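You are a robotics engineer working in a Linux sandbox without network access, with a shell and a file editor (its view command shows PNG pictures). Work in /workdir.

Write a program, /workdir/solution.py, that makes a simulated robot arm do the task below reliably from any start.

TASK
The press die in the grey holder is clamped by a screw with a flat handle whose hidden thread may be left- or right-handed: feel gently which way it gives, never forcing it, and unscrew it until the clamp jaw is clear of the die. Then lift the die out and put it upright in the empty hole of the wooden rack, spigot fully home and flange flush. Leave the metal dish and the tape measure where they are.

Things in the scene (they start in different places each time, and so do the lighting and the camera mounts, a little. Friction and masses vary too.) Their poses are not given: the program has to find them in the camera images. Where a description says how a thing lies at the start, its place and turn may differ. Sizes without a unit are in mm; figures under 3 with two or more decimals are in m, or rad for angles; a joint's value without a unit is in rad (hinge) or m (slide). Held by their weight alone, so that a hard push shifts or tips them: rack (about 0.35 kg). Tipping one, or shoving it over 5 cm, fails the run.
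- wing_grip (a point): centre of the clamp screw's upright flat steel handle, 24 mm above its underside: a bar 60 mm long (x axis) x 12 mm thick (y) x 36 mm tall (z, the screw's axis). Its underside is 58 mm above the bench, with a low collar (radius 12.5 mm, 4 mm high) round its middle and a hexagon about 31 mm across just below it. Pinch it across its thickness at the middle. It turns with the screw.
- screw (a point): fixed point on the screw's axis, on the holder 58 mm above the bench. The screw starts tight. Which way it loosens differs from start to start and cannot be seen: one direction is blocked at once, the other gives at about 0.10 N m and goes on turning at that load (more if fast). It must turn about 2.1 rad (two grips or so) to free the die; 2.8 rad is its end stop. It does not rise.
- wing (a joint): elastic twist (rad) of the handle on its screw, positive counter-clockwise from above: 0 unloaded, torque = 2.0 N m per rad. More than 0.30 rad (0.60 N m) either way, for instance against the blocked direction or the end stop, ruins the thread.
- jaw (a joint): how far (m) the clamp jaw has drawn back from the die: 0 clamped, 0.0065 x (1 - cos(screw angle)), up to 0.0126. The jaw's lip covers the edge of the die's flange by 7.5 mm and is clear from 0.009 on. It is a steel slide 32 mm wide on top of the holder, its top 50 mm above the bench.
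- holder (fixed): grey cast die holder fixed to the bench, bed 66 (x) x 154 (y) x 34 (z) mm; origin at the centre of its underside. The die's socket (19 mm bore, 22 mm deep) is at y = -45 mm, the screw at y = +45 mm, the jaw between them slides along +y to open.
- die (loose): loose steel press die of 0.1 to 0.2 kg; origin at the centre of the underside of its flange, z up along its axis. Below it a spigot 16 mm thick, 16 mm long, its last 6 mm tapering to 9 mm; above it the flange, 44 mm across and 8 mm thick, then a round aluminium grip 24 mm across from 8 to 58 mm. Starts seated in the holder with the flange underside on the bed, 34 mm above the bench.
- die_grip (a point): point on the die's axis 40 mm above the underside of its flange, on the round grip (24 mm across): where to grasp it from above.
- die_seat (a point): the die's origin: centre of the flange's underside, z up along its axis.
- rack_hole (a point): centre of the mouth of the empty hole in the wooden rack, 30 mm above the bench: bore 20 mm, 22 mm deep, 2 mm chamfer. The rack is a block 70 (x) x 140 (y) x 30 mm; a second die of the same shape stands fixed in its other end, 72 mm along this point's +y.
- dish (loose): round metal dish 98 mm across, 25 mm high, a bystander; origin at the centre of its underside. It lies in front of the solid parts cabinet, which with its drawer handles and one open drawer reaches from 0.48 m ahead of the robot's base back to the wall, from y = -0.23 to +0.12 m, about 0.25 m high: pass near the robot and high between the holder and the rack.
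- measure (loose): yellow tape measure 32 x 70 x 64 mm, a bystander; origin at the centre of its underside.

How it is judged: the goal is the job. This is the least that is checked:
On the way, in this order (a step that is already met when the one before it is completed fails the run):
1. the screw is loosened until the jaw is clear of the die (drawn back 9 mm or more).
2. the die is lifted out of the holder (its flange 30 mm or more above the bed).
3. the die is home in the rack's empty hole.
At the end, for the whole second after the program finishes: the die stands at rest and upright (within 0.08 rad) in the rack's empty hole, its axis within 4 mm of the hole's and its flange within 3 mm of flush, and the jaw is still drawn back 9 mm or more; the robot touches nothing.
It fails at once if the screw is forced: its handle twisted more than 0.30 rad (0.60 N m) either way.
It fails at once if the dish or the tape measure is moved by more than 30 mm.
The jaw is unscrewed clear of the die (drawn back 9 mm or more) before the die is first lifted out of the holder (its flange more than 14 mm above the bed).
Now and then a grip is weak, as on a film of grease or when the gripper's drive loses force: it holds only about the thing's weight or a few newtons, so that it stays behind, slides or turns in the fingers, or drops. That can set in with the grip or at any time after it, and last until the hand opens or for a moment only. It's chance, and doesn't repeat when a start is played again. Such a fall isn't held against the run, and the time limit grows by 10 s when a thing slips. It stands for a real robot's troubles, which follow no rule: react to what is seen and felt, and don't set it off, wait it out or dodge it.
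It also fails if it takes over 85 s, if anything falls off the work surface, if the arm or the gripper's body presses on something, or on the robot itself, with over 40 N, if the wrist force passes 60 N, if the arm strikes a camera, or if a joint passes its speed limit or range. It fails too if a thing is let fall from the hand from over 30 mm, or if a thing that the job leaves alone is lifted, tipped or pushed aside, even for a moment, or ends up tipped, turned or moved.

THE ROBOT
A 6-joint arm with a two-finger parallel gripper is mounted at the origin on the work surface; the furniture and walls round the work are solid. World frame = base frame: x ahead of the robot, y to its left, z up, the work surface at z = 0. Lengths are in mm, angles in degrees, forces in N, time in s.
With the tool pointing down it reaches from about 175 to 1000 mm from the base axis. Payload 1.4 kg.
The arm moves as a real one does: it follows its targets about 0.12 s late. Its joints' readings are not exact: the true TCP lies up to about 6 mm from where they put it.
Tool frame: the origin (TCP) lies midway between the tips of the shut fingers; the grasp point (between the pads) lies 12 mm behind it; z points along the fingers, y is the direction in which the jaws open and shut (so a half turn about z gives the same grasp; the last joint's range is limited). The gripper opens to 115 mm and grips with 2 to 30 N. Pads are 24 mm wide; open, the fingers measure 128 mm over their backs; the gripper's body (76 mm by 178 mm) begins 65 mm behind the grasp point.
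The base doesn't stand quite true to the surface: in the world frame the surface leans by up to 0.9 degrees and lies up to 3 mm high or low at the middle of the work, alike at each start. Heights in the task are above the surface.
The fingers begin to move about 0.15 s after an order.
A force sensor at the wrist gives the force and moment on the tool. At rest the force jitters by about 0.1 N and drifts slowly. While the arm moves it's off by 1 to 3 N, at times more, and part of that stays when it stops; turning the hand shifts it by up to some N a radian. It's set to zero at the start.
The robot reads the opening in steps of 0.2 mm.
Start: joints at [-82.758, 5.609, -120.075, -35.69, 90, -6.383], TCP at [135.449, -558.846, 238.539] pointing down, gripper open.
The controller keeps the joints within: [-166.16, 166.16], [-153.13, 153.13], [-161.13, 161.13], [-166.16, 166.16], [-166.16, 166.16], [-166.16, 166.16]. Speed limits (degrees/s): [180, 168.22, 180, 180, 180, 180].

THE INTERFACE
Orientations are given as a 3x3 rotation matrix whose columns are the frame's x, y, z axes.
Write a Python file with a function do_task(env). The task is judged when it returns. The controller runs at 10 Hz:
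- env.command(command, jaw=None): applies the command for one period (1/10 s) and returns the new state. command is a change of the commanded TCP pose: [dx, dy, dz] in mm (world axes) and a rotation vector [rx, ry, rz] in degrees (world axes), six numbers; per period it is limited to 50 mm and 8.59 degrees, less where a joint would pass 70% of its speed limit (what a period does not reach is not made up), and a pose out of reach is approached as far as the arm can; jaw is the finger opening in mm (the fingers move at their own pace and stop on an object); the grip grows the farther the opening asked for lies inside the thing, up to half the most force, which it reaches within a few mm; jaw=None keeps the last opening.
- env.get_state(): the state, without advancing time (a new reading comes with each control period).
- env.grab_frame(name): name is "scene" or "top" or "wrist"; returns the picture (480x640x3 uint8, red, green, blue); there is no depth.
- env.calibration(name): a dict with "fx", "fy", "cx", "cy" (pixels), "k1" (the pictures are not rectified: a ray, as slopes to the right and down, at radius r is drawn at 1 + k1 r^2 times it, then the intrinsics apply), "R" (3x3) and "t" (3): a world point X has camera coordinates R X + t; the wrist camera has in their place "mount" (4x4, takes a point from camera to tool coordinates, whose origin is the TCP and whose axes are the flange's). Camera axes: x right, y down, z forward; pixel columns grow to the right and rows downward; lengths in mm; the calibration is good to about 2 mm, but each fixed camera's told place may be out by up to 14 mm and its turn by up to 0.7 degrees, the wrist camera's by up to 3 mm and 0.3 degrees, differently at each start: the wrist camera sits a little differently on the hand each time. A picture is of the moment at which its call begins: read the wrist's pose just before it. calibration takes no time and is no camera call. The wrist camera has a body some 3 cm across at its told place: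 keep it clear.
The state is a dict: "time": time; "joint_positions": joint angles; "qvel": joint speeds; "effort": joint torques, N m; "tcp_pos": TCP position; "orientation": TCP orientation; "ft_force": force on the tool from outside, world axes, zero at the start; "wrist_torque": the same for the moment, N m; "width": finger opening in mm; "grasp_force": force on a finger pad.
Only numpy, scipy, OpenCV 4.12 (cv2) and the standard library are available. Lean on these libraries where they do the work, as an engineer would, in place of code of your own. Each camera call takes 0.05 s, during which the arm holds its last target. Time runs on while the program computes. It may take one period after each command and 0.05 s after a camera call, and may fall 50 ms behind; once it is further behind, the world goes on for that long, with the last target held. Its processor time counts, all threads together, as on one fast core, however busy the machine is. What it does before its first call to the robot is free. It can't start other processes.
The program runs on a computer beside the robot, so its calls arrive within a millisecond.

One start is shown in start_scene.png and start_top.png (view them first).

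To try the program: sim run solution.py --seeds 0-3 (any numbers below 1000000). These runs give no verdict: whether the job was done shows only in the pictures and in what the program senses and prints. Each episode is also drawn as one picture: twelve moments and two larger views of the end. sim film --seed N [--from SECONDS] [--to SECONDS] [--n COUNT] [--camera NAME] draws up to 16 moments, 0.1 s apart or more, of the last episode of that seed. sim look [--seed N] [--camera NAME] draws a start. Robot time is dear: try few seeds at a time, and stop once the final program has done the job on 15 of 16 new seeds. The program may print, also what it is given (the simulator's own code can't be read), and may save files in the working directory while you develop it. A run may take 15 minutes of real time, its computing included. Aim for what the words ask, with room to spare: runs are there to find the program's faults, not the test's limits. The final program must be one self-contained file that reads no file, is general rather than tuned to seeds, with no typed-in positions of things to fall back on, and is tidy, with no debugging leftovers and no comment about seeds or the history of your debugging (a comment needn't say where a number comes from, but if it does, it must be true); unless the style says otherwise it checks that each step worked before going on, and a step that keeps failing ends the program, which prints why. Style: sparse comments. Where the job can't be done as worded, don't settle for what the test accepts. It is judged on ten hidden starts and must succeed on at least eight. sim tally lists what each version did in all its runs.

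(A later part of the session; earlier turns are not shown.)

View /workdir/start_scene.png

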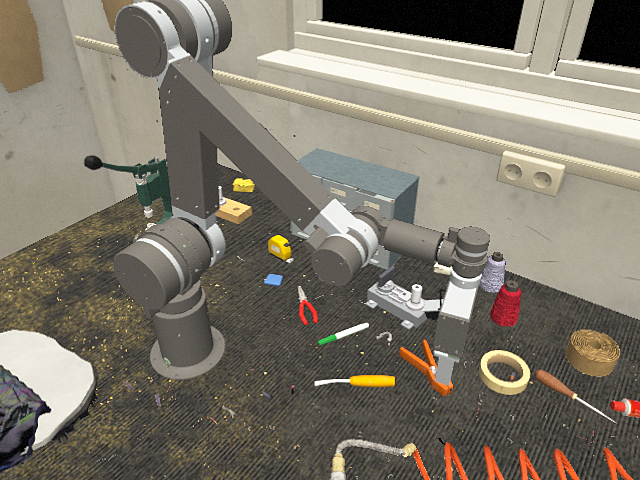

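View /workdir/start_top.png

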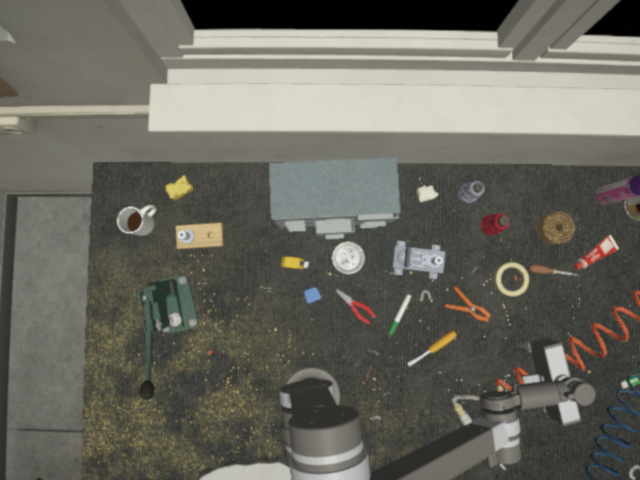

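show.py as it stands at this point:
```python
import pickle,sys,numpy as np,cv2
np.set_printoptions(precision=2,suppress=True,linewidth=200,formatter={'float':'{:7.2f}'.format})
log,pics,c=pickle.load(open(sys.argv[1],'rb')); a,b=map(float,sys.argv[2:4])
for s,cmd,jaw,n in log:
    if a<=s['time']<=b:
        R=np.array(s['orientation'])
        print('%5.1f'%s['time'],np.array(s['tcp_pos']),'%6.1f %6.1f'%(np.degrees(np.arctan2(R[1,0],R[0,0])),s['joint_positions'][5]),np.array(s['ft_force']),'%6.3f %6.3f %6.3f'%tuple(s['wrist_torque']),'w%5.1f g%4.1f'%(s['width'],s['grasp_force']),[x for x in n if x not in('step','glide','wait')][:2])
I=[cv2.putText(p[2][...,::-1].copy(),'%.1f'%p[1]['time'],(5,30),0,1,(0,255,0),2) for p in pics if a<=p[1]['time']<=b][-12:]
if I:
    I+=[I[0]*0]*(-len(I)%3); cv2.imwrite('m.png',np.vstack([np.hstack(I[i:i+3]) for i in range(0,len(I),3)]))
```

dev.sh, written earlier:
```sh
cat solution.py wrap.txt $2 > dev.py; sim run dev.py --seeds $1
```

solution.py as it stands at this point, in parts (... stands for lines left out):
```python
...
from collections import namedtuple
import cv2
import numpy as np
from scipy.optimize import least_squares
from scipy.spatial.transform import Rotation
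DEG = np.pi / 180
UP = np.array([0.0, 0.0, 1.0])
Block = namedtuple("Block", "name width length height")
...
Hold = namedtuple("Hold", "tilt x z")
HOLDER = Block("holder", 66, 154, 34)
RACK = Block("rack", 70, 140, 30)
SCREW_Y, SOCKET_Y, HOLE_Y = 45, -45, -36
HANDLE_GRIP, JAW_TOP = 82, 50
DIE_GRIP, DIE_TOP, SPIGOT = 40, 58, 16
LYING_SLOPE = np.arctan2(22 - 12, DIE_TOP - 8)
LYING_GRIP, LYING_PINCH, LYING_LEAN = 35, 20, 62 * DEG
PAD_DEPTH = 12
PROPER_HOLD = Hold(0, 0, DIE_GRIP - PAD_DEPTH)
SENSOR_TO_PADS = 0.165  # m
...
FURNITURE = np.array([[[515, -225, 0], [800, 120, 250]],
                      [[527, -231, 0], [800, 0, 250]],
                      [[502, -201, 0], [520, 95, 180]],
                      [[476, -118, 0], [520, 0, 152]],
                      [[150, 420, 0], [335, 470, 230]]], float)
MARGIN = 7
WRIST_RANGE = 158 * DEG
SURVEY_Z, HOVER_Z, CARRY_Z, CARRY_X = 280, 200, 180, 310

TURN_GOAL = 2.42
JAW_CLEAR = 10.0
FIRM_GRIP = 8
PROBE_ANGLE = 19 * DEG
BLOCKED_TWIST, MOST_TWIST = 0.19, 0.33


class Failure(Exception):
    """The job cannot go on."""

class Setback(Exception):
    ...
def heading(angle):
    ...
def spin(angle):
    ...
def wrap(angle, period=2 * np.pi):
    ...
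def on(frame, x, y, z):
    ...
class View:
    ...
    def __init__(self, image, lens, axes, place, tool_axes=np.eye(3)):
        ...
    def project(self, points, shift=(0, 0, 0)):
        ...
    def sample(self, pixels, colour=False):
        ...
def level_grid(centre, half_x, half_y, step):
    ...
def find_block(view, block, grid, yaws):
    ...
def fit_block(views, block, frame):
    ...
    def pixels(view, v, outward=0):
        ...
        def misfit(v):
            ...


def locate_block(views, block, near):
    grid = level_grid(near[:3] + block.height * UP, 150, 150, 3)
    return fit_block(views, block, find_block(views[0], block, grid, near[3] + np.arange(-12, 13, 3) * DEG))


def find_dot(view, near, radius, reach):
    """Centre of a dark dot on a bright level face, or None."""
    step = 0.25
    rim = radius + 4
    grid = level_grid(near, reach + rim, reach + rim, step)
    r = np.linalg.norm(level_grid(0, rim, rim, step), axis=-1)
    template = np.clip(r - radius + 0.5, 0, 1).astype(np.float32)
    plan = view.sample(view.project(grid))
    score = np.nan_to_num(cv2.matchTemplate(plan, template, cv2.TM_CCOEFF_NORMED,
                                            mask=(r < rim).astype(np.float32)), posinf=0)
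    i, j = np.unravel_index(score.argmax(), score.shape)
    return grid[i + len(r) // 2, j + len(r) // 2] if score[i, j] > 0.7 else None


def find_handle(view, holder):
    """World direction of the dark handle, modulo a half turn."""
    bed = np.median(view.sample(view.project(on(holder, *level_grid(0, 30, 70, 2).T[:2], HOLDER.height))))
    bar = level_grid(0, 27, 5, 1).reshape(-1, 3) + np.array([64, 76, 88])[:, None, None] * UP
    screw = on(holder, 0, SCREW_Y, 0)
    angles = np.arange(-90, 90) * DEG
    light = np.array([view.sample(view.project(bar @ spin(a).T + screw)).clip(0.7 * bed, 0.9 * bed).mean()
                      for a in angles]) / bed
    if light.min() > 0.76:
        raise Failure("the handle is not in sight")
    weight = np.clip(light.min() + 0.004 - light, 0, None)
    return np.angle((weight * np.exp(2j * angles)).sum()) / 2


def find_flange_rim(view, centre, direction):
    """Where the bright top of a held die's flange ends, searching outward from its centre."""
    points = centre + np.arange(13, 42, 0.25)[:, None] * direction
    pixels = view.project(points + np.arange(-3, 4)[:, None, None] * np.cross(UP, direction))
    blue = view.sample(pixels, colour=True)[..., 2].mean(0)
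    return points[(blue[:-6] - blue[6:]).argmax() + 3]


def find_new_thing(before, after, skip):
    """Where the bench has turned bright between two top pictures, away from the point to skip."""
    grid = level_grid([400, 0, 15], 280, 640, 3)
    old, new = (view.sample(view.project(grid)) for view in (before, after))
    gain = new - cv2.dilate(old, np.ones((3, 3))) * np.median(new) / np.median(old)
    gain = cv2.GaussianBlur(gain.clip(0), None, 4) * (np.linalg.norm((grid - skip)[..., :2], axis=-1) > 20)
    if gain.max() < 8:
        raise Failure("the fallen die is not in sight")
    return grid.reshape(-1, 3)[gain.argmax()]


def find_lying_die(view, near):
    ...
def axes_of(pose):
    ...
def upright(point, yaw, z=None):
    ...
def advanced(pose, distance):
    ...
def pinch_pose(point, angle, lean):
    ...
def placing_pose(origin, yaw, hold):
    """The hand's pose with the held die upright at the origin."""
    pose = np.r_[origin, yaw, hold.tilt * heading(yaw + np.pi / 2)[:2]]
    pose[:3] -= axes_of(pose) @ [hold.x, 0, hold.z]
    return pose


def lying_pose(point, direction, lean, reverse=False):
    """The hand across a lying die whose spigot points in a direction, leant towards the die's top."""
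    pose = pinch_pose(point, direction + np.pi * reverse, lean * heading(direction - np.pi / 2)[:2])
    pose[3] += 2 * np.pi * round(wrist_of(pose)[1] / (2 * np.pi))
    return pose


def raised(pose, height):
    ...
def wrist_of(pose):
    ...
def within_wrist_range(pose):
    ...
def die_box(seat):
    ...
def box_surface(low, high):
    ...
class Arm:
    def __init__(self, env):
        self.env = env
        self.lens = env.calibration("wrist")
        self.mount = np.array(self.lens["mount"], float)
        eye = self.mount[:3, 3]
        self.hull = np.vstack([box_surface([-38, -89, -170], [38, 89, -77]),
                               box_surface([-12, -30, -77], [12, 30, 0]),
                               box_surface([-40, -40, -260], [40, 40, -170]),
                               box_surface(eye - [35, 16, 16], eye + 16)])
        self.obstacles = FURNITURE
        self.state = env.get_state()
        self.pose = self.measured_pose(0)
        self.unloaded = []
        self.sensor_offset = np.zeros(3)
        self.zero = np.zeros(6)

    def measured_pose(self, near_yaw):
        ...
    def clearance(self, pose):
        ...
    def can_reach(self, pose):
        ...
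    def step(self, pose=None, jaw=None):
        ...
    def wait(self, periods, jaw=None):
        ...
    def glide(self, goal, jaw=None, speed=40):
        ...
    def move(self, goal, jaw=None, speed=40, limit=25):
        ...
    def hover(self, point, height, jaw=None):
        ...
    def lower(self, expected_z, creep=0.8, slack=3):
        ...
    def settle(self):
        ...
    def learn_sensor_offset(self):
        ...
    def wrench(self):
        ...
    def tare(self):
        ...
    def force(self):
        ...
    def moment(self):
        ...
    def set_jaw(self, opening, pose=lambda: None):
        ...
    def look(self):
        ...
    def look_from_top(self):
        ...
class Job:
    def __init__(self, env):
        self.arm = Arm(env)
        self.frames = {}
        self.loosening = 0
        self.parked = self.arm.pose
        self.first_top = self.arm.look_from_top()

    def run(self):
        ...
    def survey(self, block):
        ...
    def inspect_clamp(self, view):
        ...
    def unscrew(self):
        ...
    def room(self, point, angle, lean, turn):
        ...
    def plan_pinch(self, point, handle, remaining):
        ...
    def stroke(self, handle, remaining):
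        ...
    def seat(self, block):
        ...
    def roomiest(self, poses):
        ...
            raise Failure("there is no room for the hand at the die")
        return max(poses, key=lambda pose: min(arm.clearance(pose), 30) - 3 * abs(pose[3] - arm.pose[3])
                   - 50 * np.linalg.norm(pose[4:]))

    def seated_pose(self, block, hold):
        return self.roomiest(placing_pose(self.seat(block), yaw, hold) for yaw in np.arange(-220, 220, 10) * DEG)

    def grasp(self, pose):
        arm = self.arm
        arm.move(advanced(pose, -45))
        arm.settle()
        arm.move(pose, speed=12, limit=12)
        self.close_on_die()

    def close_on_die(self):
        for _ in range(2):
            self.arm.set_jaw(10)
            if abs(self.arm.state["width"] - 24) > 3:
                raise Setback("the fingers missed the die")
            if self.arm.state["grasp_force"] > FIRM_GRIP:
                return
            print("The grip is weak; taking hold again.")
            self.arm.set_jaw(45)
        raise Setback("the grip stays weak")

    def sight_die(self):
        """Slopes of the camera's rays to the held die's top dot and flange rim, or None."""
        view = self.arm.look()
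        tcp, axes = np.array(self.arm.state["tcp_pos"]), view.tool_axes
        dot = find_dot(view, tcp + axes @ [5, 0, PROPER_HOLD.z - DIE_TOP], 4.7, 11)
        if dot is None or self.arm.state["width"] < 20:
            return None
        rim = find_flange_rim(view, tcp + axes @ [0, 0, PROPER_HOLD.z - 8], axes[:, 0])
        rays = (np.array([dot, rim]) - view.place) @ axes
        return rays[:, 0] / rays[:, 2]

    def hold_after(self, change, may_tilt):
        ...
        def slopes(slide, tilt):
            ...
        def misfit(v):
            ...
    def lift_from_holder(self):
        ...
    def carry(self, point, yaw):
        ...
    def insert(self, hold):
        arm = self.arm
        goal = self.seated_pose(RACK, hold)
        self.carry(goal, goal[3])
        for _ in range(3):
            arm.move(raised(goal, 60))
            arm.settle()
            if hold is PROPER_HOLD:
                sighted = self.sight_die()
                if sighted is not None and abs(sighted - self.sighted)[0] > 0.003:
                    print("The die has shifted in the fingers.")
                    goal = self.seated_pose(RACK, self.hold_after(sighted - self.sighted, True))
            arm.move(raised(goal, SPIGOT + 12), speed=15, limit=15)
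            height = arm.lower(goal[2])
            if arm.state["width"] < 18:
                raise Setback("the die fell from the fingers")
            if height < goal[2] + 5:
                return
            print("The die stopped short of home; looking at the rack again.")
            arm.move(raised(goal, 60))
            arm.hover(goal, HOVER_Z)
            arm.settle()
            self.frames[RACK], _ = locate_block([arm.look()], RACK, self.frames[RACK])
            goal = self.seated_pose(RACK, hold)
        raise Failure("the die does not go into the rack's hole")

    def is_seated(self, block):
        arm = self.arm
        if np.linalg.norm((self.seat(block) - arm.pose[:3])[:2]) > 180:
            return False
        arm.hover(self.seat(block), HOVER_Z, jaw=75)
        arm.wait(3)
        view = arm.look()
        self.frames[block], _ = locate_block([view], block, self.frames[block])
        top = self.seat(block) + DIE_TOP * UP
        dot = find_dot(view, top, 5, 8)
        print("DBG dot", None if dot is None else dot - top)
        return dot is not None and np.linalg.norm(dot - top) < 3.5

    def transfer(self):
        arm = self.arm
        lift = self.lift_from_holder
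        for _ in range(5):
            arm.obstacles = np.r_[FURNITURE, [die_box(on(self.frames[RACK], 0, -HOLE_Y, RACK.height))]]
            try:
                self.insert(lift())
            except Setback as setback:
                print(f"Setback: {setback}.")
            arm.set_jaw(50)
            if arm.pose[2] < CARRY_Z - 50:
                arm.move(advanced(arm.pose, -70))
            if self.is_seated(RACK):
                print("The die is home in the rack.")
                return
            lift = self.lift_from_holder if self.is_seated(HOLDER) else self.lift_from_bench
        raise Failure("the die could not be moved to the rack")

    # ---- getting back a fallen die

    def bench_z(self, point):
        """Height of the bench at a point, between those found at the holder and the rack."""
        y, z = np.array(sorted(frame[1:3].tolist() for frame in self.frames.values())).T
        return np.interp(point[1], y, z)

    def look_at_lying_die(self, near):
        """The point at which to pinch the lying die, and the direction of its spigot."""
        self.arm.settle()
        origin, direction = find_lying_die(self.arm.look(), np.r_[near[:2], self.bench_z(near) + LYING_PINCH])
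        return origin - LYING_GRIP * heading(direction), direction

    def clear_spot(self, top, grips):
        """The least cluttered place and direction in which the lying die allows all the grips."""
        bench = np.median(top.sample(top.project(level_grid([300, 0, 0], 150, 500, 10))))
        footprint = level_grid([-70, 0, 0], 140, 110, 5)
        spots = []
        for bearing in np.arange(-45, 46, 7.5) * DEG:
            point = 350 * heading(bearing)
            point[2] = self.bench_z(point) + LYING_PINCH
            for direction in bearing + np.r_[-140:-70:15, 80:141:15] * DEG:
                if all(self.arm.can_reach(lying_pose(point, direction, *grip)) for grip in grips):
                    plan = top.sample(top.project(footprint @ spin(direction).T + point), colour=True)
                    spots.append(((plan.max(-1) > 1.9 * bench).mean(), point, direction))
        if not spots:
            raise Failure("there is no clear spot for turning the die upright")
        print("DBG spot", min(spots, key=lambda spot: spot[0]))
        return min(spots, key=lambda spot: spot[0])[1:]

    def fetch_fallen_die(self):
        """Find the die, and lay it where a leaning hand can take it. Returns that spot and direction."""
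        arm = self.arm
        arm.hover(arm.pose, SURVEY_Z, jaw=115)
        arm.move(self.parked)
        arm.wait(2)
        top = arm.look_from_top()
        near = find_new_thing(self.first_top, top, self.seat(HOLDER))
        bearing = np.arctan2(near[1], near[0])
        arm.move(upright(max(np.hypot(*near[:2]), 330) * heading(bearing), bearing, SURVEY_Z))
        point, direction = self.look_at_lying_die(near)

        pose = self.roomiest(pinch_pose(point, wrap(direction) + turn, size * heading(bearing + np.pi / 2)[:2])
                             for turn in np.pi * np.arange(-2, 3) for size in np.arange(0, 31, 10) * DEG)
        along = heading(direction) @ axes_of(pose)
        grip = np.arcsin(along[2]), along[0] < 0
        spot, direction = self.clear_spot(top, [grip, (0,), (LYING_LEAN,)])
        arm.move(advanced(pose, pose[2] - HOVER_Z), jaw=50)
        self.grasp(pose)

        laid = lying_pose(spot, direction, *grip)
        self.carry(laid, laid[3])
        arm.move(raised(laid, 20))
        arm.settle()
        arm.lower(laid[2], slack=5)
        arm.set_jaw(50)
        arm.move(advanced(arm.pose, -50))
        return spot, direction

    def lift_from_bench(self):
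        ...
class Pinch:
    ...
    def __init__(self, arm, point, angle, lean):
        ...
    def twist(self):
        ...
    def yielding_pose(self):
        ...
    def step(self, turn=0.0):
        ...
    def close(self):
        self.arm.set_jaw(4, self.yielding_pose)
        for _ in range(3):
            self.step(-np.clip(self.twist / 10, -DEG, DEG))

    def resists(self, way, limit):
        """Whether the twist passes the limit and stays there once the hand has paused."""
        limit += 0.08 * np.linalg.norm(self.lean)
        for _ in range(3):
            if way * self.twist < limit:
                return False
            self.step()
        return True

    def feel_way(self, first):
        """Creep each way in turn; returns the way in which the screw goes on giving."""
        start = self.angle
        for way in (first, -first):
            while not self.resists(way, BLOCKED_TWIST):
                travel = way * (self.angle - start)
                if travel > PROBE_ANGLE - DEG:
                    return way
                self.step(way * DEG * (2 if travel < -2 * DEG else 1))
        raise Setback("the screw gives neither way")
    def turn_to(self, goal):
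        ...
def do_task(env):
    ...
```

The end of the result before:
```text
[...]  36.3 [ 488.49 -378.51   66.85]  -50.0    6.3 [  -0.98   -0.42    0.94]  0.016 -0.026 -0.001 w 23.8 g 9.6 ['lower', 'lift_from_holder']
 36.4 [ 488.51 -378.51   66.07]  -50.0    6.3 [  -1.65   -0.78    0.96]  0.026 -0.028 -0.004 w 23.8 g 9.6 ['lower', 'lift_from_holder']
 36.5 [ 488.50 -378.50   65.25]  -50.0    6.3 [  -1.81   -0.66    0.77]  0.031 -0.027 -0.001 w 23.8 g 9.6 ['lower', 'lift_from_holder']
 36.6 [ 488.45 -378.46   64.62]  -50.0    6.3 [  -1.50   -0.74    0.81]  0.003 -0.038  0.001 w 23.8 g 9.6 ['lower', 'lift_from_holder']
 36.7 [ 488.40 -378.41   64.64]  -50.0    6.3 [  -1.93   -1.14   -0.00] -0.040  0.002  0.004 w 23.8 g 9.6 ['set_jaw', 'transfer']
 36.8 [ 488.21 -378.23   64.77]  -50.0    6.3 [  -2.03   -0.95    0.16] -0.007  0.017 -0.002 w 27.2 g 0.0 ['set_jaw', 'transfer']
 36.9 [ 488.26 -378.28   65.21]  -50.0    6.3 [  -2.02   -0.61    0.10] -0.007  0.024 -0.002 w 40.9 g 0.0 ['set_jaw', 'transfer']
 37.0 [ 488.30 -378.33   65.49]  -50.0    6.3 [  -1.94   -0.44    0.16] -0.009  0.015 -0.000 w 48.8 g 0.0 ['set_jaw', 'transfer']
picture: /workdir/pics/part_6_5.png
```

```bash
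cd /workdir; python3 - <<'E'
s=open('solution.py').read()
def rep(a,b):
    global s
    assert s.count(a)==1,a
    s=s.replace(a,b)
def between(a,b): return s[s.index(a):s.index(b)]
rep(between("def find_dot(","def find_handle"),'''def match_dot(view, near, radius, reach, axes=np.eye(3)):
    """Score and centre of the best match for a dark dot on a bright face that spans two axes."""
    step = 0.25
    rim = radius + 4
    grid = level_grid(0, reach + rim, reach + rim, step) @ axes.T + near
    r = np.linalg.norm(level_grid(0, rim, rim, step), axis=-1)
    template = np.clip(r - radius + 0.5, 0, 1).astype(np.float32)
    plan = view.sample(view.project(grid))
    score = cv2.matchTemplate(plan, template, cv2.TM_CCOEFF_NORMED, mask=(r < rim).astype(np.float32))
    score[~(score <= 1)] = 0
    i, j = np.unravel_index(score.argmax(), score.shape)
    return score[i, j], grid[i + len(r) // 2, j + len(r) // 2]


def find_dot(view, near, radius, reach):
    score, dot = match_dot(view, near, radius, reach)
    return dot if score > DOT_SCORE else None


''')
rep(between("def find_flange_rim","def find_new_thing"),'''def find_flange_rim(view, centre, axes):
    """Where the bright top of a held die's flange ends, searching outward along its x axis."""
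    points = centre + np.arange(9, 42, 0.25)[:, None] * axes[:, 0]
    pixels = view.project(points + np.arange(-3, 4)[:, None, None] * axes[:, 1])
    blue = view.sample(pixels, colour=True)[..., 2].mean(0)
    return points[(blue[:-6] - blue[6:]).argmax() + 3]


''')
rep("FIRM_GRIP = 8\n","FIRM_GRIP = 12\nDOT_SCORE = 0.7\n")
rep('''def lying_pose(''','''def die_frame(hold):
    """The held die's origin and axes (z towards the spigot) in the tool frame."""
    return np.array([hold.x, 0, hold.z]), Rotation.from_euler("y", hold.tilt).as_matrix()


def shifted(hold, slide, swing):
    """The hold after the die has slid along its axis and swung between the pads."""
    origin, axes = die_frame(hold)
    reach = (origin + PAD_DEPTH * UP) @ axes[:, 2]
    tilt = hold.tilt + swing
    x, _, z = origin - reach * axes[:, 2] + (reach + slide) * np.array([np.sin(tilt), 0, np.cos(tilt)])
    return Hold(tilt, x, z)


def lying_pose(''')
rep(between("    def grasp(self","    def close_on_die"),"")
rep(between("    def sight_die","    def carry"),'''    def slopes(self, points):
        """Slopes, in the plane between the fingers, of the camera's rays to points in the tool frame."""
        rays = np.array(points) - self.arm.mount[:3, 3]
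        return rays[:, 0] / rays[:, 2]

    def sighting_error(self, hold, sighted):
        origin, axes = die_frame(hold)
        return sighted - self.slopes([origin + axes @ [0, 0, -DIE_TOP], origin + axes @ [22, 0, -8]])

    def sight_die(self, hold, swings=(0,)):
        """Slopes of the rays to the held die's top dot and flange rim, or None if it is not seen."""
        view = self.arm.look()
        tcp, tool = np.array(self.arm.state["tcp_pos"]), view.tool_axes
        matches = []
        for swing in swings:
            origin, axes = die_frame(shifted(hold, 5, swing))
            origin, axes = tcp + tool @ origin, tool @ axes
            score, dot = match_dot(view, origin - DIE_TOP * axes[:, 2], 5, 12, axes)
            matches.append((score, dot, find_flange_rim(view, origin - 8 * axes[:, 2], axes)))
        score, dot, rim = max(matches, key=lambda match: match[0])
        print("DBG sight", [round(float(m[0]), 2) for m in matches])
        return self.slopes((np.array([dot, rim]) - tcp) @ tool) if score > DOT_SCORE else None

    def measure_hold(self, hold):
        """Correct a hold for any sliding and swinging that the wrist camera shows."""
        sighted = self.sight_die(hold, np.array([0, -20, 20]) * DEG)
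        if self.arm.state["width"] < 18:
            raise Setback("the die fell from the fingers")
        if sighted is None:
            return hold
        fit = least_squares(lambda v: 100 * (self.sighting_error(shifted(hold, *v), sighted) - self.bias),
                            [0, 0], bounds=([-10, -0.7], [30, 0.7]))
        slide, swing = fit.x
        print("DBG hold", self.bias * 100, slide, swing / DEG)
        if abs(slide) < 2 and abs(swing) < 3 * DEG:
            return hold
        print(f"The die sits {slide:.0f} mm and {swing / DEG:.0f} degrees off in the fingers.")
        return shifted(hold, slide, swing)

    def lift_from_holder(self):
        """Lift the die in two stages, and put it back if it lags behind the fingers."""
        arm = self.arm
        pose = self.seated_pose(HOLDER, PROPER_HOLD)
        arm.move(upright(pose, pose[3], HOVER_Z), jaw=50)
        arm.move(raised(pose, 45))
        arm.settle()
        arm.move(pose, speed=12, limit=12)
        self.close_on_die()
        gripped = self.sight_die(PROPER_HOLD)
        if gripped is None:
            raise Setback("the die is not seen between the fingers")
        for height, speed in ((12, 5), (30, 10)):
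            arm.move(raised(pose, height), speed=speed, limit=12)
            arm.step()
            sighted = self.sight_die(PROPER_HOLD)
            if sighted is None:
                if arm.state["width"] > 18:
                    arm.lower(pose[2] + height / 2)
                raise Setback("the die stayed behind")
            slide = (PROPER_HOLD.z - DIE_TOP - arm.mount[2, 3]) * (gripped[0] / sighted[0] - 1)
            if slide > 3 or arm.state["grasp_force"] < FIRM_GRIP:
                arm.lower(pose[2] + min(slide, height))
                raise Setback("the die is slipping")
        self.bias = self.sighting_error(shifted(PROPER_HOLD, slide, 0), sighted)
        return shifted(PROPER_HOLD, slide, 0)

''')
rep("        self.loosening = 0\n        self.parked","        self.loosening = 0\n        self.bias = np.zeros(2)\n        self.parked")
rep(between("        for _ in range(3):\n            arm.move(raised(goal, 60))","    def is_seated"),'''        for _ in range(3):
            arm.move(raised(goal, 60))
            arm.settle()
            expected, hold = hold, self.measure_hold(hold)
            if hold is not expected:
                goal = self.seated_pose(RACK, hold)
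                arm.move(raised(goal, 60))
                arm.wait(2)
            arm.move(raised(goal, SPIGOT + 12), speed=15, limit=15)
            height = arm.lower(goal[2])
            if arm.state["width"] < 18:
                raise Setback("the die fell from the fingers")
            if height < goal[2] + 6:
                return
            print("The die stopped short of home; looking at the rack again.")
            arm.move(raised(goal, 60))
            arm.hover(goal, HOVER_Z)
            arm.settle()
            self.frames[RACK], _ = locate_block([arm.look()], RACK, self.frames[RACK])
            goal = self.seated_pose(RACK, hold)
        raise Failure("the die does not go into the rack's hole")

''')
rep(between("        pose = self.roomiest(pinch_pose(point, wrap(direction)","        laid = lying_pose(spot"),'''        pose = self.reach_lying_die(point, direction)
        along = heading(direction) @ axes_of(pose)
        grip = np.arcsin(along[2]), along[0] < 0
        spot, direction = self.clear_spot(top, [grip, (0,), (LYING_LEAN,)])
        self.close_on_die()
        arm.move(advanced(pose, -40), speed=15)

''')
rep('''    def fetch_fallen_die(self):''','''    def reach_lying_die(self, point, direction):
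        """Feel a way down to the lying die, leaning away from whatever the hand meets."""
        arm = self.arm
        leans = [size * heading(axis)[:2] for size in (15 * DEG, 30 * DEG) for axis in np.arange(0, 360, 45) * DEG]
        poses = [pinch_pose(point, wrap(direction) + turn, lean)
                 for turn in np.pi * np.arange(-1, 2) for lean in leans + [(0, 0)]]
        tips = np.array([[x, y, 0] for x in (-12, 12) for y in (-26, 26)])
        lowest = point[2] - LYING_PINCH + 5
        poses = [raised(pose, max(lowest - (tips @ axes_of(pose)[2]).min() - pose[2], 0)) for pose in poses]
        for _ in range(3):
            pose = self.roomiest(poses)
            arm.move(advanced(pose, pose[2] - HOVER_Z), jaw=38)
            arm.move(advanced(pose, -70))
            arm.settle()
            arm.tare()
            for _ in arm.glide(pose, speed=3):
                if np.linalg.norm(arm.force) > 5:
                    break
            else:
                return pose
            pads = advanced(arm.pose, -PAD_DEPTH)[:3]
            touched = pads + 1000 * np.cross(arm.force, arm.moment) / (arm.force @ arm.force)
            on_body = np.linalg.norm((touched - pads)[:2]) > 32
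            arm.step(advanced(arm.pose, -12))
            arm.move(advanced(pose, pose[2] - HOVER_Z))
            print("The hand touched something on the way to the die.")
            box = [[*(touched[:2] - 10), 0], [*(touched[:2] + 10), pads[2] + (60 if on_body else -15)]]
            print("DBG box", box)
            arm.obstacles = np.r_[arm.obstacles, [box]]
        raise Failure("the fallen die is hemmed in")

    def fetch_fallen_die(self):''')
rep("box_surface([-12, -30, -77], [12, 30, 0])","box_surface([-12, -27, -77], [12, 27, 0])")
rep('''            arm.obstacles = np.r_[FURNITURE, [die_box(on(self.frames[RACK], 0, -HOLE_Y, RACK.height))]]
''','''            screw = on(self.frames[HOLDER], 0, SCREW_Y, 0)
            arm.obstacles = np.r_[FURNITURE, [die_box(on(self.frames[RACK], 0, -HOLE_Y, RACK.height)),
                                              [screw - [25, 25, 0], screw + [25, 25, HANDLE_GRIP + 12]]]]
''')
open('solution.py','w').write(s)
E
sed -i "s/at=np.random.default_rng().integers(8,36)/at=AT/" drop.txt
for p in "2 35" "8 32" "20 17"; do set -- $p; (cat drop.txt; echo "AT=$2") > x.txt; sh dev.sh $1 x.txt; done
```

```text
seed 2: ran (81.51 s, 0.51 s of it while the program computed)
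  peaks (forces smoothed over 0.04 s; joint_speed as a share of its limit): {'wrist_N': 20.18, 'joint_speed': 0.62}
  printed:
    DBG plan [502.02 379.12  81.2 ] -3.6289769604644753 [0. 0.] {1: np.float64(2.42), -1: np.float64(2.0742857142857143)} [ 1.33 -0.89  0.03]
    Screw turned -1.99 rad, jaw drawn back 9.5 mm.
    DBG plan [502.02 379.12  81.2 ] 62.54741755776264 [0. 0.] {1: np.float64(0.4334033178519967), -1: np.float64(0.4334033178519967)} [ 1.33 -0.89  0.03]
    Screw turned -2.38 rad, jaw drawn back 10.8 mm.
    DBG sight [0.98]
    DBG sight [0.98]
    DBG sight [0.98]
    FORCED DROP at 35
    DBG sight [0.47, 0.46, 0.45]
    Setback: the die fell from the fingers.
    DBG dot None
    DBG lying 0.8332233 140.0 [ 495.68 -479.14   15.81]
    DBG spot (np.float64(0.0027290448343079924), array([247.49, 247.49,  18.76]), np.float64(2.181661564992912))
    DBG contact 3.3324502218413663 [-1.47 -1.16  9.9 ]
    DBG lying 0.83159935 124.0 [229.3  275.07  18.76]
    DBG contact 0.3582503680015221 [-5.46 -3.76 15.21]
    DBG sight [0.88, 0.46, 0.3]
    DBG hold [1.12 0.23] 1.0274021724188456 4.08839273384392
    The die sits 1 mm and 4 degrees off in the fingers.
    DBG contact 1.1678342877926013 [-0.99  0.35  8.71]
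    DBG dot [ 0.5  -0.75  0.  ]
    The die is home in the rack.
    d/run_56702.pkl
seed 2 drawn, picture: /workdir/pics/film_23_2.png
1 run
seed 8: ran (43.08 s, 0.28 s of it while the program computed)
  peaks (forces smoothed over 0.04 s; joint_speed as a share of its limit): {'wrist_N': 20.9, 'joint_speed': 0.51}
  printed:
    DBG plan [502.53 302.19  81.73] 7.243549907423365 [-0. -0.] {1: np.float64(2.42), -1: np.float64(2.42)} [ 2.77  3.95 -0.02]
    Screw turned +2.38 rad, jaw drawn back 10.6 mm.
    DBG sight [0.99]
    DBG sight [0.99]
    DBG sight [0.99]
    FORCED DROP at 32
    DBG sight [0.5, 0.51, 0.49]
    Setback: the die fell from the fingers.
    DBG dot None
    DBG lying 0.71025074 88.0 [ 336.7  -289.01   17.01]
    The hand touched something on the way to the die.
    DBG box [[np.float64(341.47774475822814), np.float64(-334.90574489831505), 0], [np.float64(361.47774475822814), np.float64(-314.90574489831505), np.float64(9.657472062000664)]]
    Stopped: there is no room for the hand at the die.
    d/run_35008.pkl
seed 8 drawn, picture: /workdir/pics/film_24_8.png
1 run
seed 20: ran (50.75 s, 0.5 s of it while the program computed)
  peaks (forces smoothed over 0.04 s; joint_speed as a share of its limit): {'wrist_N': 10.39, 'joint_speed': 0.54}
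  printed:
    DBG plan [ 507.25 -290.17   78.91] -13.461656242980762 [29.69  4.29] {1: np.float64(2.0742857142857143), -1: np.float64(2.42)} [-4.5   0.04 -0.09]
    Screw turned +2.03 rad, jaw drawn back 8.7 mm.
    DBG plan [ 507.25 -290.17   78.91] -77.23605481745483 [24.82 -2.95] {1: np.float64(0.39148058001395736), -1: np.float64(0.39148058001395736)} [-4.5   0.04 -0.09]
    Screw turned +2.40 rad, jaw drawn back 11.0 mm.
    DBG sight [0.97]
    DBG sight [0.97]
    DBG sight [0.97]
    FORCED DROP at 17
    Setback: the die fell from the fingers.
    DBG lying 0.7536464 248.0 [ 330.51 -161.54   18.06]
    The hand touched something on the way to the die.
    DBG box [[np.float64(341.9045035967401), np.float64(-147.75234644294648), 0], [np.float64(361.9045035967401), np.float64(-127.75234644294648), np.float64(13.26773857833711)]]
    Stopped: there is no room for the hand at the die.
    d/run_2397.pkl
seed 20 drawn, picture: /workdir/pics/film_25_20.png
1 run
```

```bash
cd /workdir; python3 show.py d/run_2397.pkl 47.5 50 | cut -c1-135; python3 show.py d/run_35008.pkl 40 42 | cut -c1-135;  sim film --seed 20 --from 47.5 --to 49.8 --n 4 --camera wrist; sim film --seed 8 --from 40 --to 42 --n 4 --camera wrist; python3 -c "
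import cv2,numpy as np
a=cv2.imread('pics/part_7_20.png');b=cv2.imread('pics/part_8_8.png');cv2.imwrite('m.png',np.hstack([a,b]))"
```

View /workdir/m.png

```text
 47.5 [ 343.19 -128.96   48.96] -112.0   81.4 [   2.84   -0.19    0.53] -0.003 -0.015 -0.037 w 38.0 g 0.0 ['reach_lying_die', 'fetch_fa
 47.6 [ 343.45 -129.12   46.16] -112.0   81.4 [   2.17    0.09    0.98]  0.013  0.001 -0.034 w 38.0 g 0.0 ['reach_lying_die', 'fetch_fa
 47.8 [ 343.59 -129.21   43.31] -112.0   81.4 [   3.23   -0.46    0.88]  0.009 -0.007 -0.045 w 38.0 g 0.0 ['reach_lying_die', 'fetch_fa
 47.9 [ 343.60 -129.21   40.41] -112.0   81.4 [   2.85    0.49    0.07] -0.002 -0.022 -0.048 w 38.0 g 0.0 ['reach_lying_die', 'fetch_fa
 48.0 [ 343.62 -129.23   37.50] -112.0   81.4 [   2.83   -0.94    0.39] -0.001 -0.022 -0.034 w 38.0 g 0.0 ['reach_lying_die', 'fetch_fa
 48.0 [ 343.64 -129.23   34.58] -112.0   81.4 [   2.74   -0.39    0.26] -0.004 -0.015 -0.030 w 38.0 g 0.0 ['reach_lying_die', 'fetch_fa
 48.1 [ 343.67 -129.25   31.68] -112.0   81.4 [   3.14   -0.19   -0.26] -0.005 -0.014 -0.021 w 38.0 g 0.0 ['reach_lying_die', 'fetch_fa
 48.2 [ 343.65 -129.24   28.75] -112.0   81.4 [   2.52   -0.67   -0.39] -0.008 -0.016 -0.029 w 38.0 g 0.0 ['reach_lying_die', 'fetch_fa
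 48.4 [ 343.66 -129.24   25.84] -112.0   81.4 [   2.92   -0.55    0.64]  0.003 -0.020 -0.035 w 38.0 g 0.0 ['reach_lying_die', 'fetch_fa
 48.5 [ 343.67 -129.24   22.92] -112.0   81.4 [   2.53   -0.59    0.32] -0.010 -0.018 -0.039 w 38.0 g 0.0 ['reach_lying_die', 'fetch_fa
 48.5 [ 343.99 -129.58   20.36] -112.0   81.4 [   1.06   -0.55    8.14] -0.164  0.124 -0.064 w 38.0 g 3.8 ['reach_lying_die', 'fetch_fa
 48.6 [ 343.88 -129.54   18.71] -112.0   81.4 [   2.65   -1.46    4.39] -0.200 -0.107 -0.049 w 38.0 g 2.3 ['reach_lying_die', 'fetch_fa
 48.8 [ 342.50 -128.52   23.59] -112.0   81.4 [   3.30   -1.22   -0.58]  0.019 -0.018 -0.044 w 38.0 g 0.0 ['move', 'reach_lying_die']
 48.9 [ 342.98 -128.80   34.86] -112.0   81.4 [   2.51    0.83   -0.31]  0.008 -0.025 -0.042 w 38.0 g 0.0 ['move', 'reach_lying_die']
 49.0 [ 342.24 -128.38   49.91] -112.0   81.4 [   1.17   -0.92   -0.90] -0.010 -0.016 -0.032 w 38.0 g 0.0 ['move', 'reach_lying_die']
 49.0 [ 341.66 -128.03   73.17] -112.0   81.4 [   1.60   -0.02   -0.17] -0.016 -0.026 -0.039 w 38.0 g 0.0 ['move', 'reach_lying_die']
 49.1 [ 342.17 -128.32  105.53] -112.0   81.4 [   2.40   -0.38   -1.35] -0.007 -0.018 -0.043 w 38.0 g 0.0 ['move', 'reach_lying_die']
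 49.2 [ 344.50 -129.67  142.21] -112.0   81.4 [   1.78   -0.34   -0.59] -0.006 -0.039 -0.037 w 38.0 g 0.0 ['move', 'reach_lying_die']
 49.4 [ 346.04 -130.51  172.59] -112.0   81.4 [   3.02    0.40    1.65]  0.009 -0.029 -0.044 w 38.0 g 0.0 ['move', 'reach_lying_die']
 49.5 [ 345.94 -130.46  191.60] -112.0   81.4 [   2.35   -0.16    1.78] -0.003 -0.022 -0.042 w 38.0 g 0.0 ['move', 'reach_lying_die']
 40.1 [ 330.59 -324.18   39.26]  -91.9   34.6 [   0.05    0.96   -1.02] -0.018  0.158  0.012 w 38.0 g 0.0 ['reach_lying_die', 'fetch_fa
 40.2 [ 331.36 -324.17   36.45]  -91.9   34.7 [  -0.88    0.81   -0.57] -0.019  0.150  0.021 w 38.0 g 0.0 ['reach_lying_die', 'fetch_fa
 40.3 [ 332.11 -324.17   33.62]  -91.9   34.8 [  -0.94    0.30   -1.12] -0.014  0.153  0.027 w 38.0 g 0.0 ['reach_lying_die', 'fetch_fa
 40.4 [ 332.86 -324.16   30.81]  -91.9   34.9 [  -1.62    1.03   -1.55] -0.010  0.150  0.031 w 38.0 g 0.0 ['reach_lying_die', 'fetch_fa
 40.5 [ 333.62 -324.16   27.98]  -91.9   35.0 [  -1.13    1.06   -1.08] -0.023  0.157  0.029 w 38.0 g 0.0 ['reach_lying_die', 'fetch_fa
 40.6 [ 334.37 -324.17   25.17]  -91.9   35.1 [  -1.20    0.77   -1.15] -0.019  0.157  0.022 w 38.0 g 0.0 ['reach_lying_die', 'fetch_fa
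 40.7 [ 335.12 -324.17   22.36]  -91.9   35.1 [  -1.05    0.95   -0.77] -0.016  0.147  0.026 w 38.0 g 0.0 ['reach_lying_die', 'fetch_fa
 40.8 [ 335.87 -324.16   19.53]  -91.9   35.2 [  -0.22    0.89   -1.33] -0.014  0.160  0.027 w 38.0 g 0.0 ['reach_lying_die', 'fetch_fa
 40.9 [ 337.79 -325.47   18.60]  -91.9   35.3 [  -3.71    3.25   15.69]  0.256 -0.438  0.174 w 38.0 g 8.3 ['reach_lying_die', 'fetch_fa
 41.0 [ 339.10 -326.39   18.47]  -91.8   35.3 [  -0.81    1.22   13.76] -0.126 -0.961  0.041 w 38.0 g 7.5 ['reach_lying_die', 'fetch_fa
 41.1 [ 335.56 -324.06   21.12]  -91.8   35.1 [  -2.06    0.90   -1.60]  0.000  0.170  0.042 w 38.0 g 0.0 ['move', 'reach_lying_die']
 41.2 [ 332.37 -323.22   31.11]  -91.8   34.8 [  -1.06    1.27   -2.22] -0.018  0.152  0.031 w 38.0 g 0.0 ['move', 'reach_lying_die']
 41.3 [ 327.81 -322.79   45.89]  -91.8   34.3 [  -1.34    1.19   -3.60] -0.025  0.163  0.020 w 38.0 g 0.0 ['move', 'reach_lying_die']
 41.4 [ 321.23 -322.61   68.95]  -91.8   33.5 [  -2.69    1.75   -1.62] -0.023  0.156  0.032 w 38.0 g 0.0 ['move', 'reach_lying_die']
 41.5 [ 313.10 -323.05  100.78]  -91.8   32.5 [   0.28    2.17    0.27] -0.025  0.148  0.024 w 38.0 g 0.0 ['move', 'reach_lying_die']
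 41.6 [ 305.32 -324.46  136.44]  -91.8   31.5 [  -0.54    0.14    0.60] -0.029  0.147  0.022 w 38.0 g 0.0 ['move', 'reach_lying_die']
 41.7 [ 298.67 -325.12  165.98]  -91.8   30.6 [  -0.20    2.27    1.37] -0.017  0.154  0.027 w 38.0 g 0.0 ['move', 'reach_lying_die']
 41.8 [ 293.85 -325.22  185.22]  -91.8   30.0 [  -1.91    2.49   -0.50] -0.015  0.160  0.022 w 38.0 g 0.0 ['move', 'reach_lying_die']
picture: /workdir/pics/part_7_20.png
picture: /workdir/pics/part_8_8.png
```

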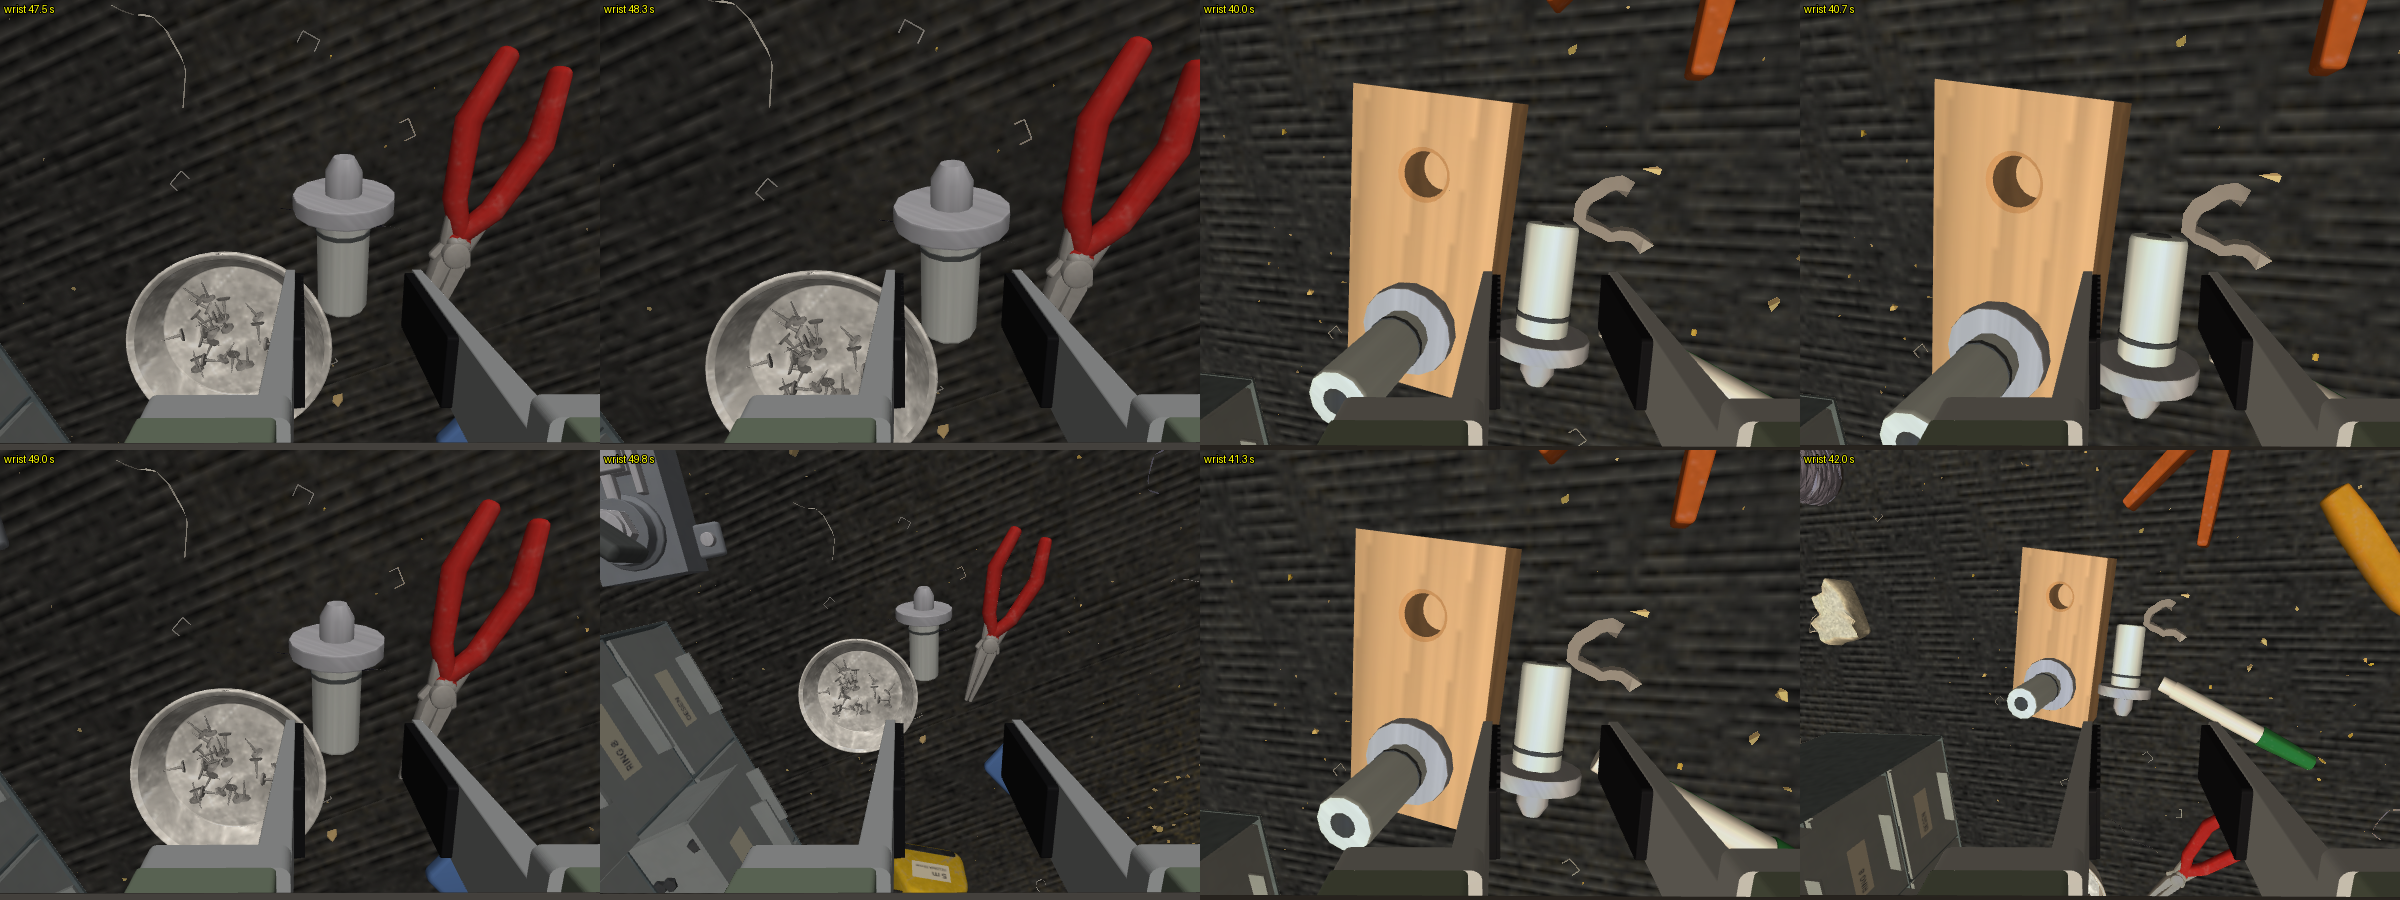

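```bash
cd /workdir; python3 - <<'E'
s=open('solution.py').read()
def rep(a,b):
    global s
    assert s.count(a)==1,a
    s=s.replace(a,b)
def between(a,b): return s[s.index(a):s.index(b)]
rep(between("    def look_at_lying_die","    def clear_spot"),'''    def look_at_lying_die(self, near, grips=(LYING_GRIP,)):
        """The point on the lying die with most room beside it for fingers, and its spigot's direction."""
        self.arm.settle()
        view = self.arm.look()
        origin, direction = find_lying_die(view, np.r_[near[:2], self.bench_z(near) + LYING_PINCH])
        slots = np.vstack([level_grid([0, side, 0], 14, 6, 1) for side in (-22, 22)]) @ spin(direction).T
        points = [origin - grip * heading(direction) for grip in grips]
        return min(points, key=lambda point: view.sample(view.project(point + slots)).mean()), direction

''')
rep("self.look_at_lying_die(near)","self.look_at_lying_die(near, (27, 35, 43))")
rep(between("        for _ in range(3):\n            pose = self.roomiest(poses)","    def fetch_fallen_die"),'''        opening, aside = 32, np.zeros(6)
        for _ in range(4):
            pose = self.roomiest(poses) + aside
            arm.move(advanced(pose, pose[2] - HOVER_Z), jaw=opening)
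            arm.move(advanced(pose, -60))
            arm.settle()
            arm.tare()
            for _ in arm.glide(pose, speed=2.5):
                if np.linalg.norm(arm.force) > 4:
                    break
            else:
                return pose
            print("The hand touched something on the way to the die.")
            pads = advanced(arm.pose, -PAD_DEPTH)[:3]
            lever = 1000 * np.cross(arm.force, arm.moment) / (arm.force @ arm.force)
            print("DBG lever", lever)
            if np.linalg.norm(lever) > 40:
                x, y, z = pads + lever
                arm.obstacles = np.r_[arm.obstacles, [[[x - 10, y - 10, 0], [x + 10, y + 10, pads[2] + 60]]]]
            else:
                across = axes_of(pose)[:, 1]
                opening = 29
                aside[:3] -= 2.5 * np.sign(lever @ across) * across
            arm.step(advanced(arm.pose, -12))
            arm.move(advanced(pose, -120))
        raise Failure("the fallen die is hemmed in")

''')
rep("for y in (-26, 26)]","for y in (-23, 23)]")
open('solution.py','w').write(s)
E
for p in "8 32" "20 17"; do set -- $p; (cat drop.txt; echo "AT=$2") > x.txt; sh dev.sh $1 x.txt | grep -v "plan\|sight"; done
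```

```text
seed 8: ran (76.77 s, 0.52 s of it while the program computed)
  peaks (forces smoothed over 0.04 s; joint_speed as a share of its limit): {'wrist_N': 21.25, 'joint_speed': 0.62}
  printed:
    Screw turned +2.38 rad, jaw drawn back 10.6 mm.
    FORCED DROP at 32
    Setback: the die fell from the fingers.
    DBG dot None
    DBG lying 0.71025074 88.0 [ 336.7  -289.01   17.01]
    DBG spot (np.float64(0.0003898635477582846), array([247.49, 247.49,  19.69]), np.float64(2.181661564992912))
    DBG contact 4.078577394558218 [-1.64 -1.62  7.61]
    DBG lying 0.8306657 119.99999999999999 [234.49 269.81  19.69]
    DBG contact -0.562701375779666 [-5.99 -4.37 16.88]
    DBG hold [0.88 0.21] 1.5373110152867382 4.853770251800973
    The die sits 2 mm and 5 degrees off in the fingers.
    DBG contact 14.849583266079023 [ 0.91  1.57 11.42]
    The die stopped short of home; looking at the rack again.
    DBG contact 0.3907744277443683 [-1.96  1.06  8.99]
    DBG dot [ 1.  -0.5  0. ]
    The die is home in the rack.
    d/run_36789.pkl
seed 8 drawn, picture: /workdir/pics/film_26_8.png
1 run
seed 20: ran (82.69 s, 0.64 s of it while the program computed)
  peaks (forces smoothed over 0.04 s; joint_speed as a share of its limit): {'wrist_N': 17.41, 'joint_speed': 0.62}
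  printed:
    Screw turned +2.03 rad, jaw drawn back 9.0 mm.
    Screw turned +2.40 rad, jaw drawn back 10.9 mm.
    DBG contact -5.188976468923244 [0.72 0.46 0.18]
    Setback: the die is slipping.
    DBG dot [ 0.25 -1.    0.  ]
    FORCED DROP at 17
    Setback: the die fell from the fingers.
    DBG lying 0.7556744 248.0 [ 329.51 -161.54   18.11]
    DBG spot (np.float64(0.0), array([323.36, 133.94,  20.2 ]), np.float64(-1.0035643198967394))
    DBG contact 4.935327327204847 [-1.1  -0.13  5.49]
    DBG lying 0.764721 300.0 [336.36 111.62  20.2 ]
    DBG contact -1.769008063358525 [-4.5  -1.11 10.94]
    DBG contact -3.2689766590209004 [-1.03  0.26  4.58]
    DBG dot [-0.25  0.    0.  ]
    The die is home in the rack.
    d/run_37859.pkl
seed 20 drawn, picture: /workdir/pics/film_27_20.png
1 run
```

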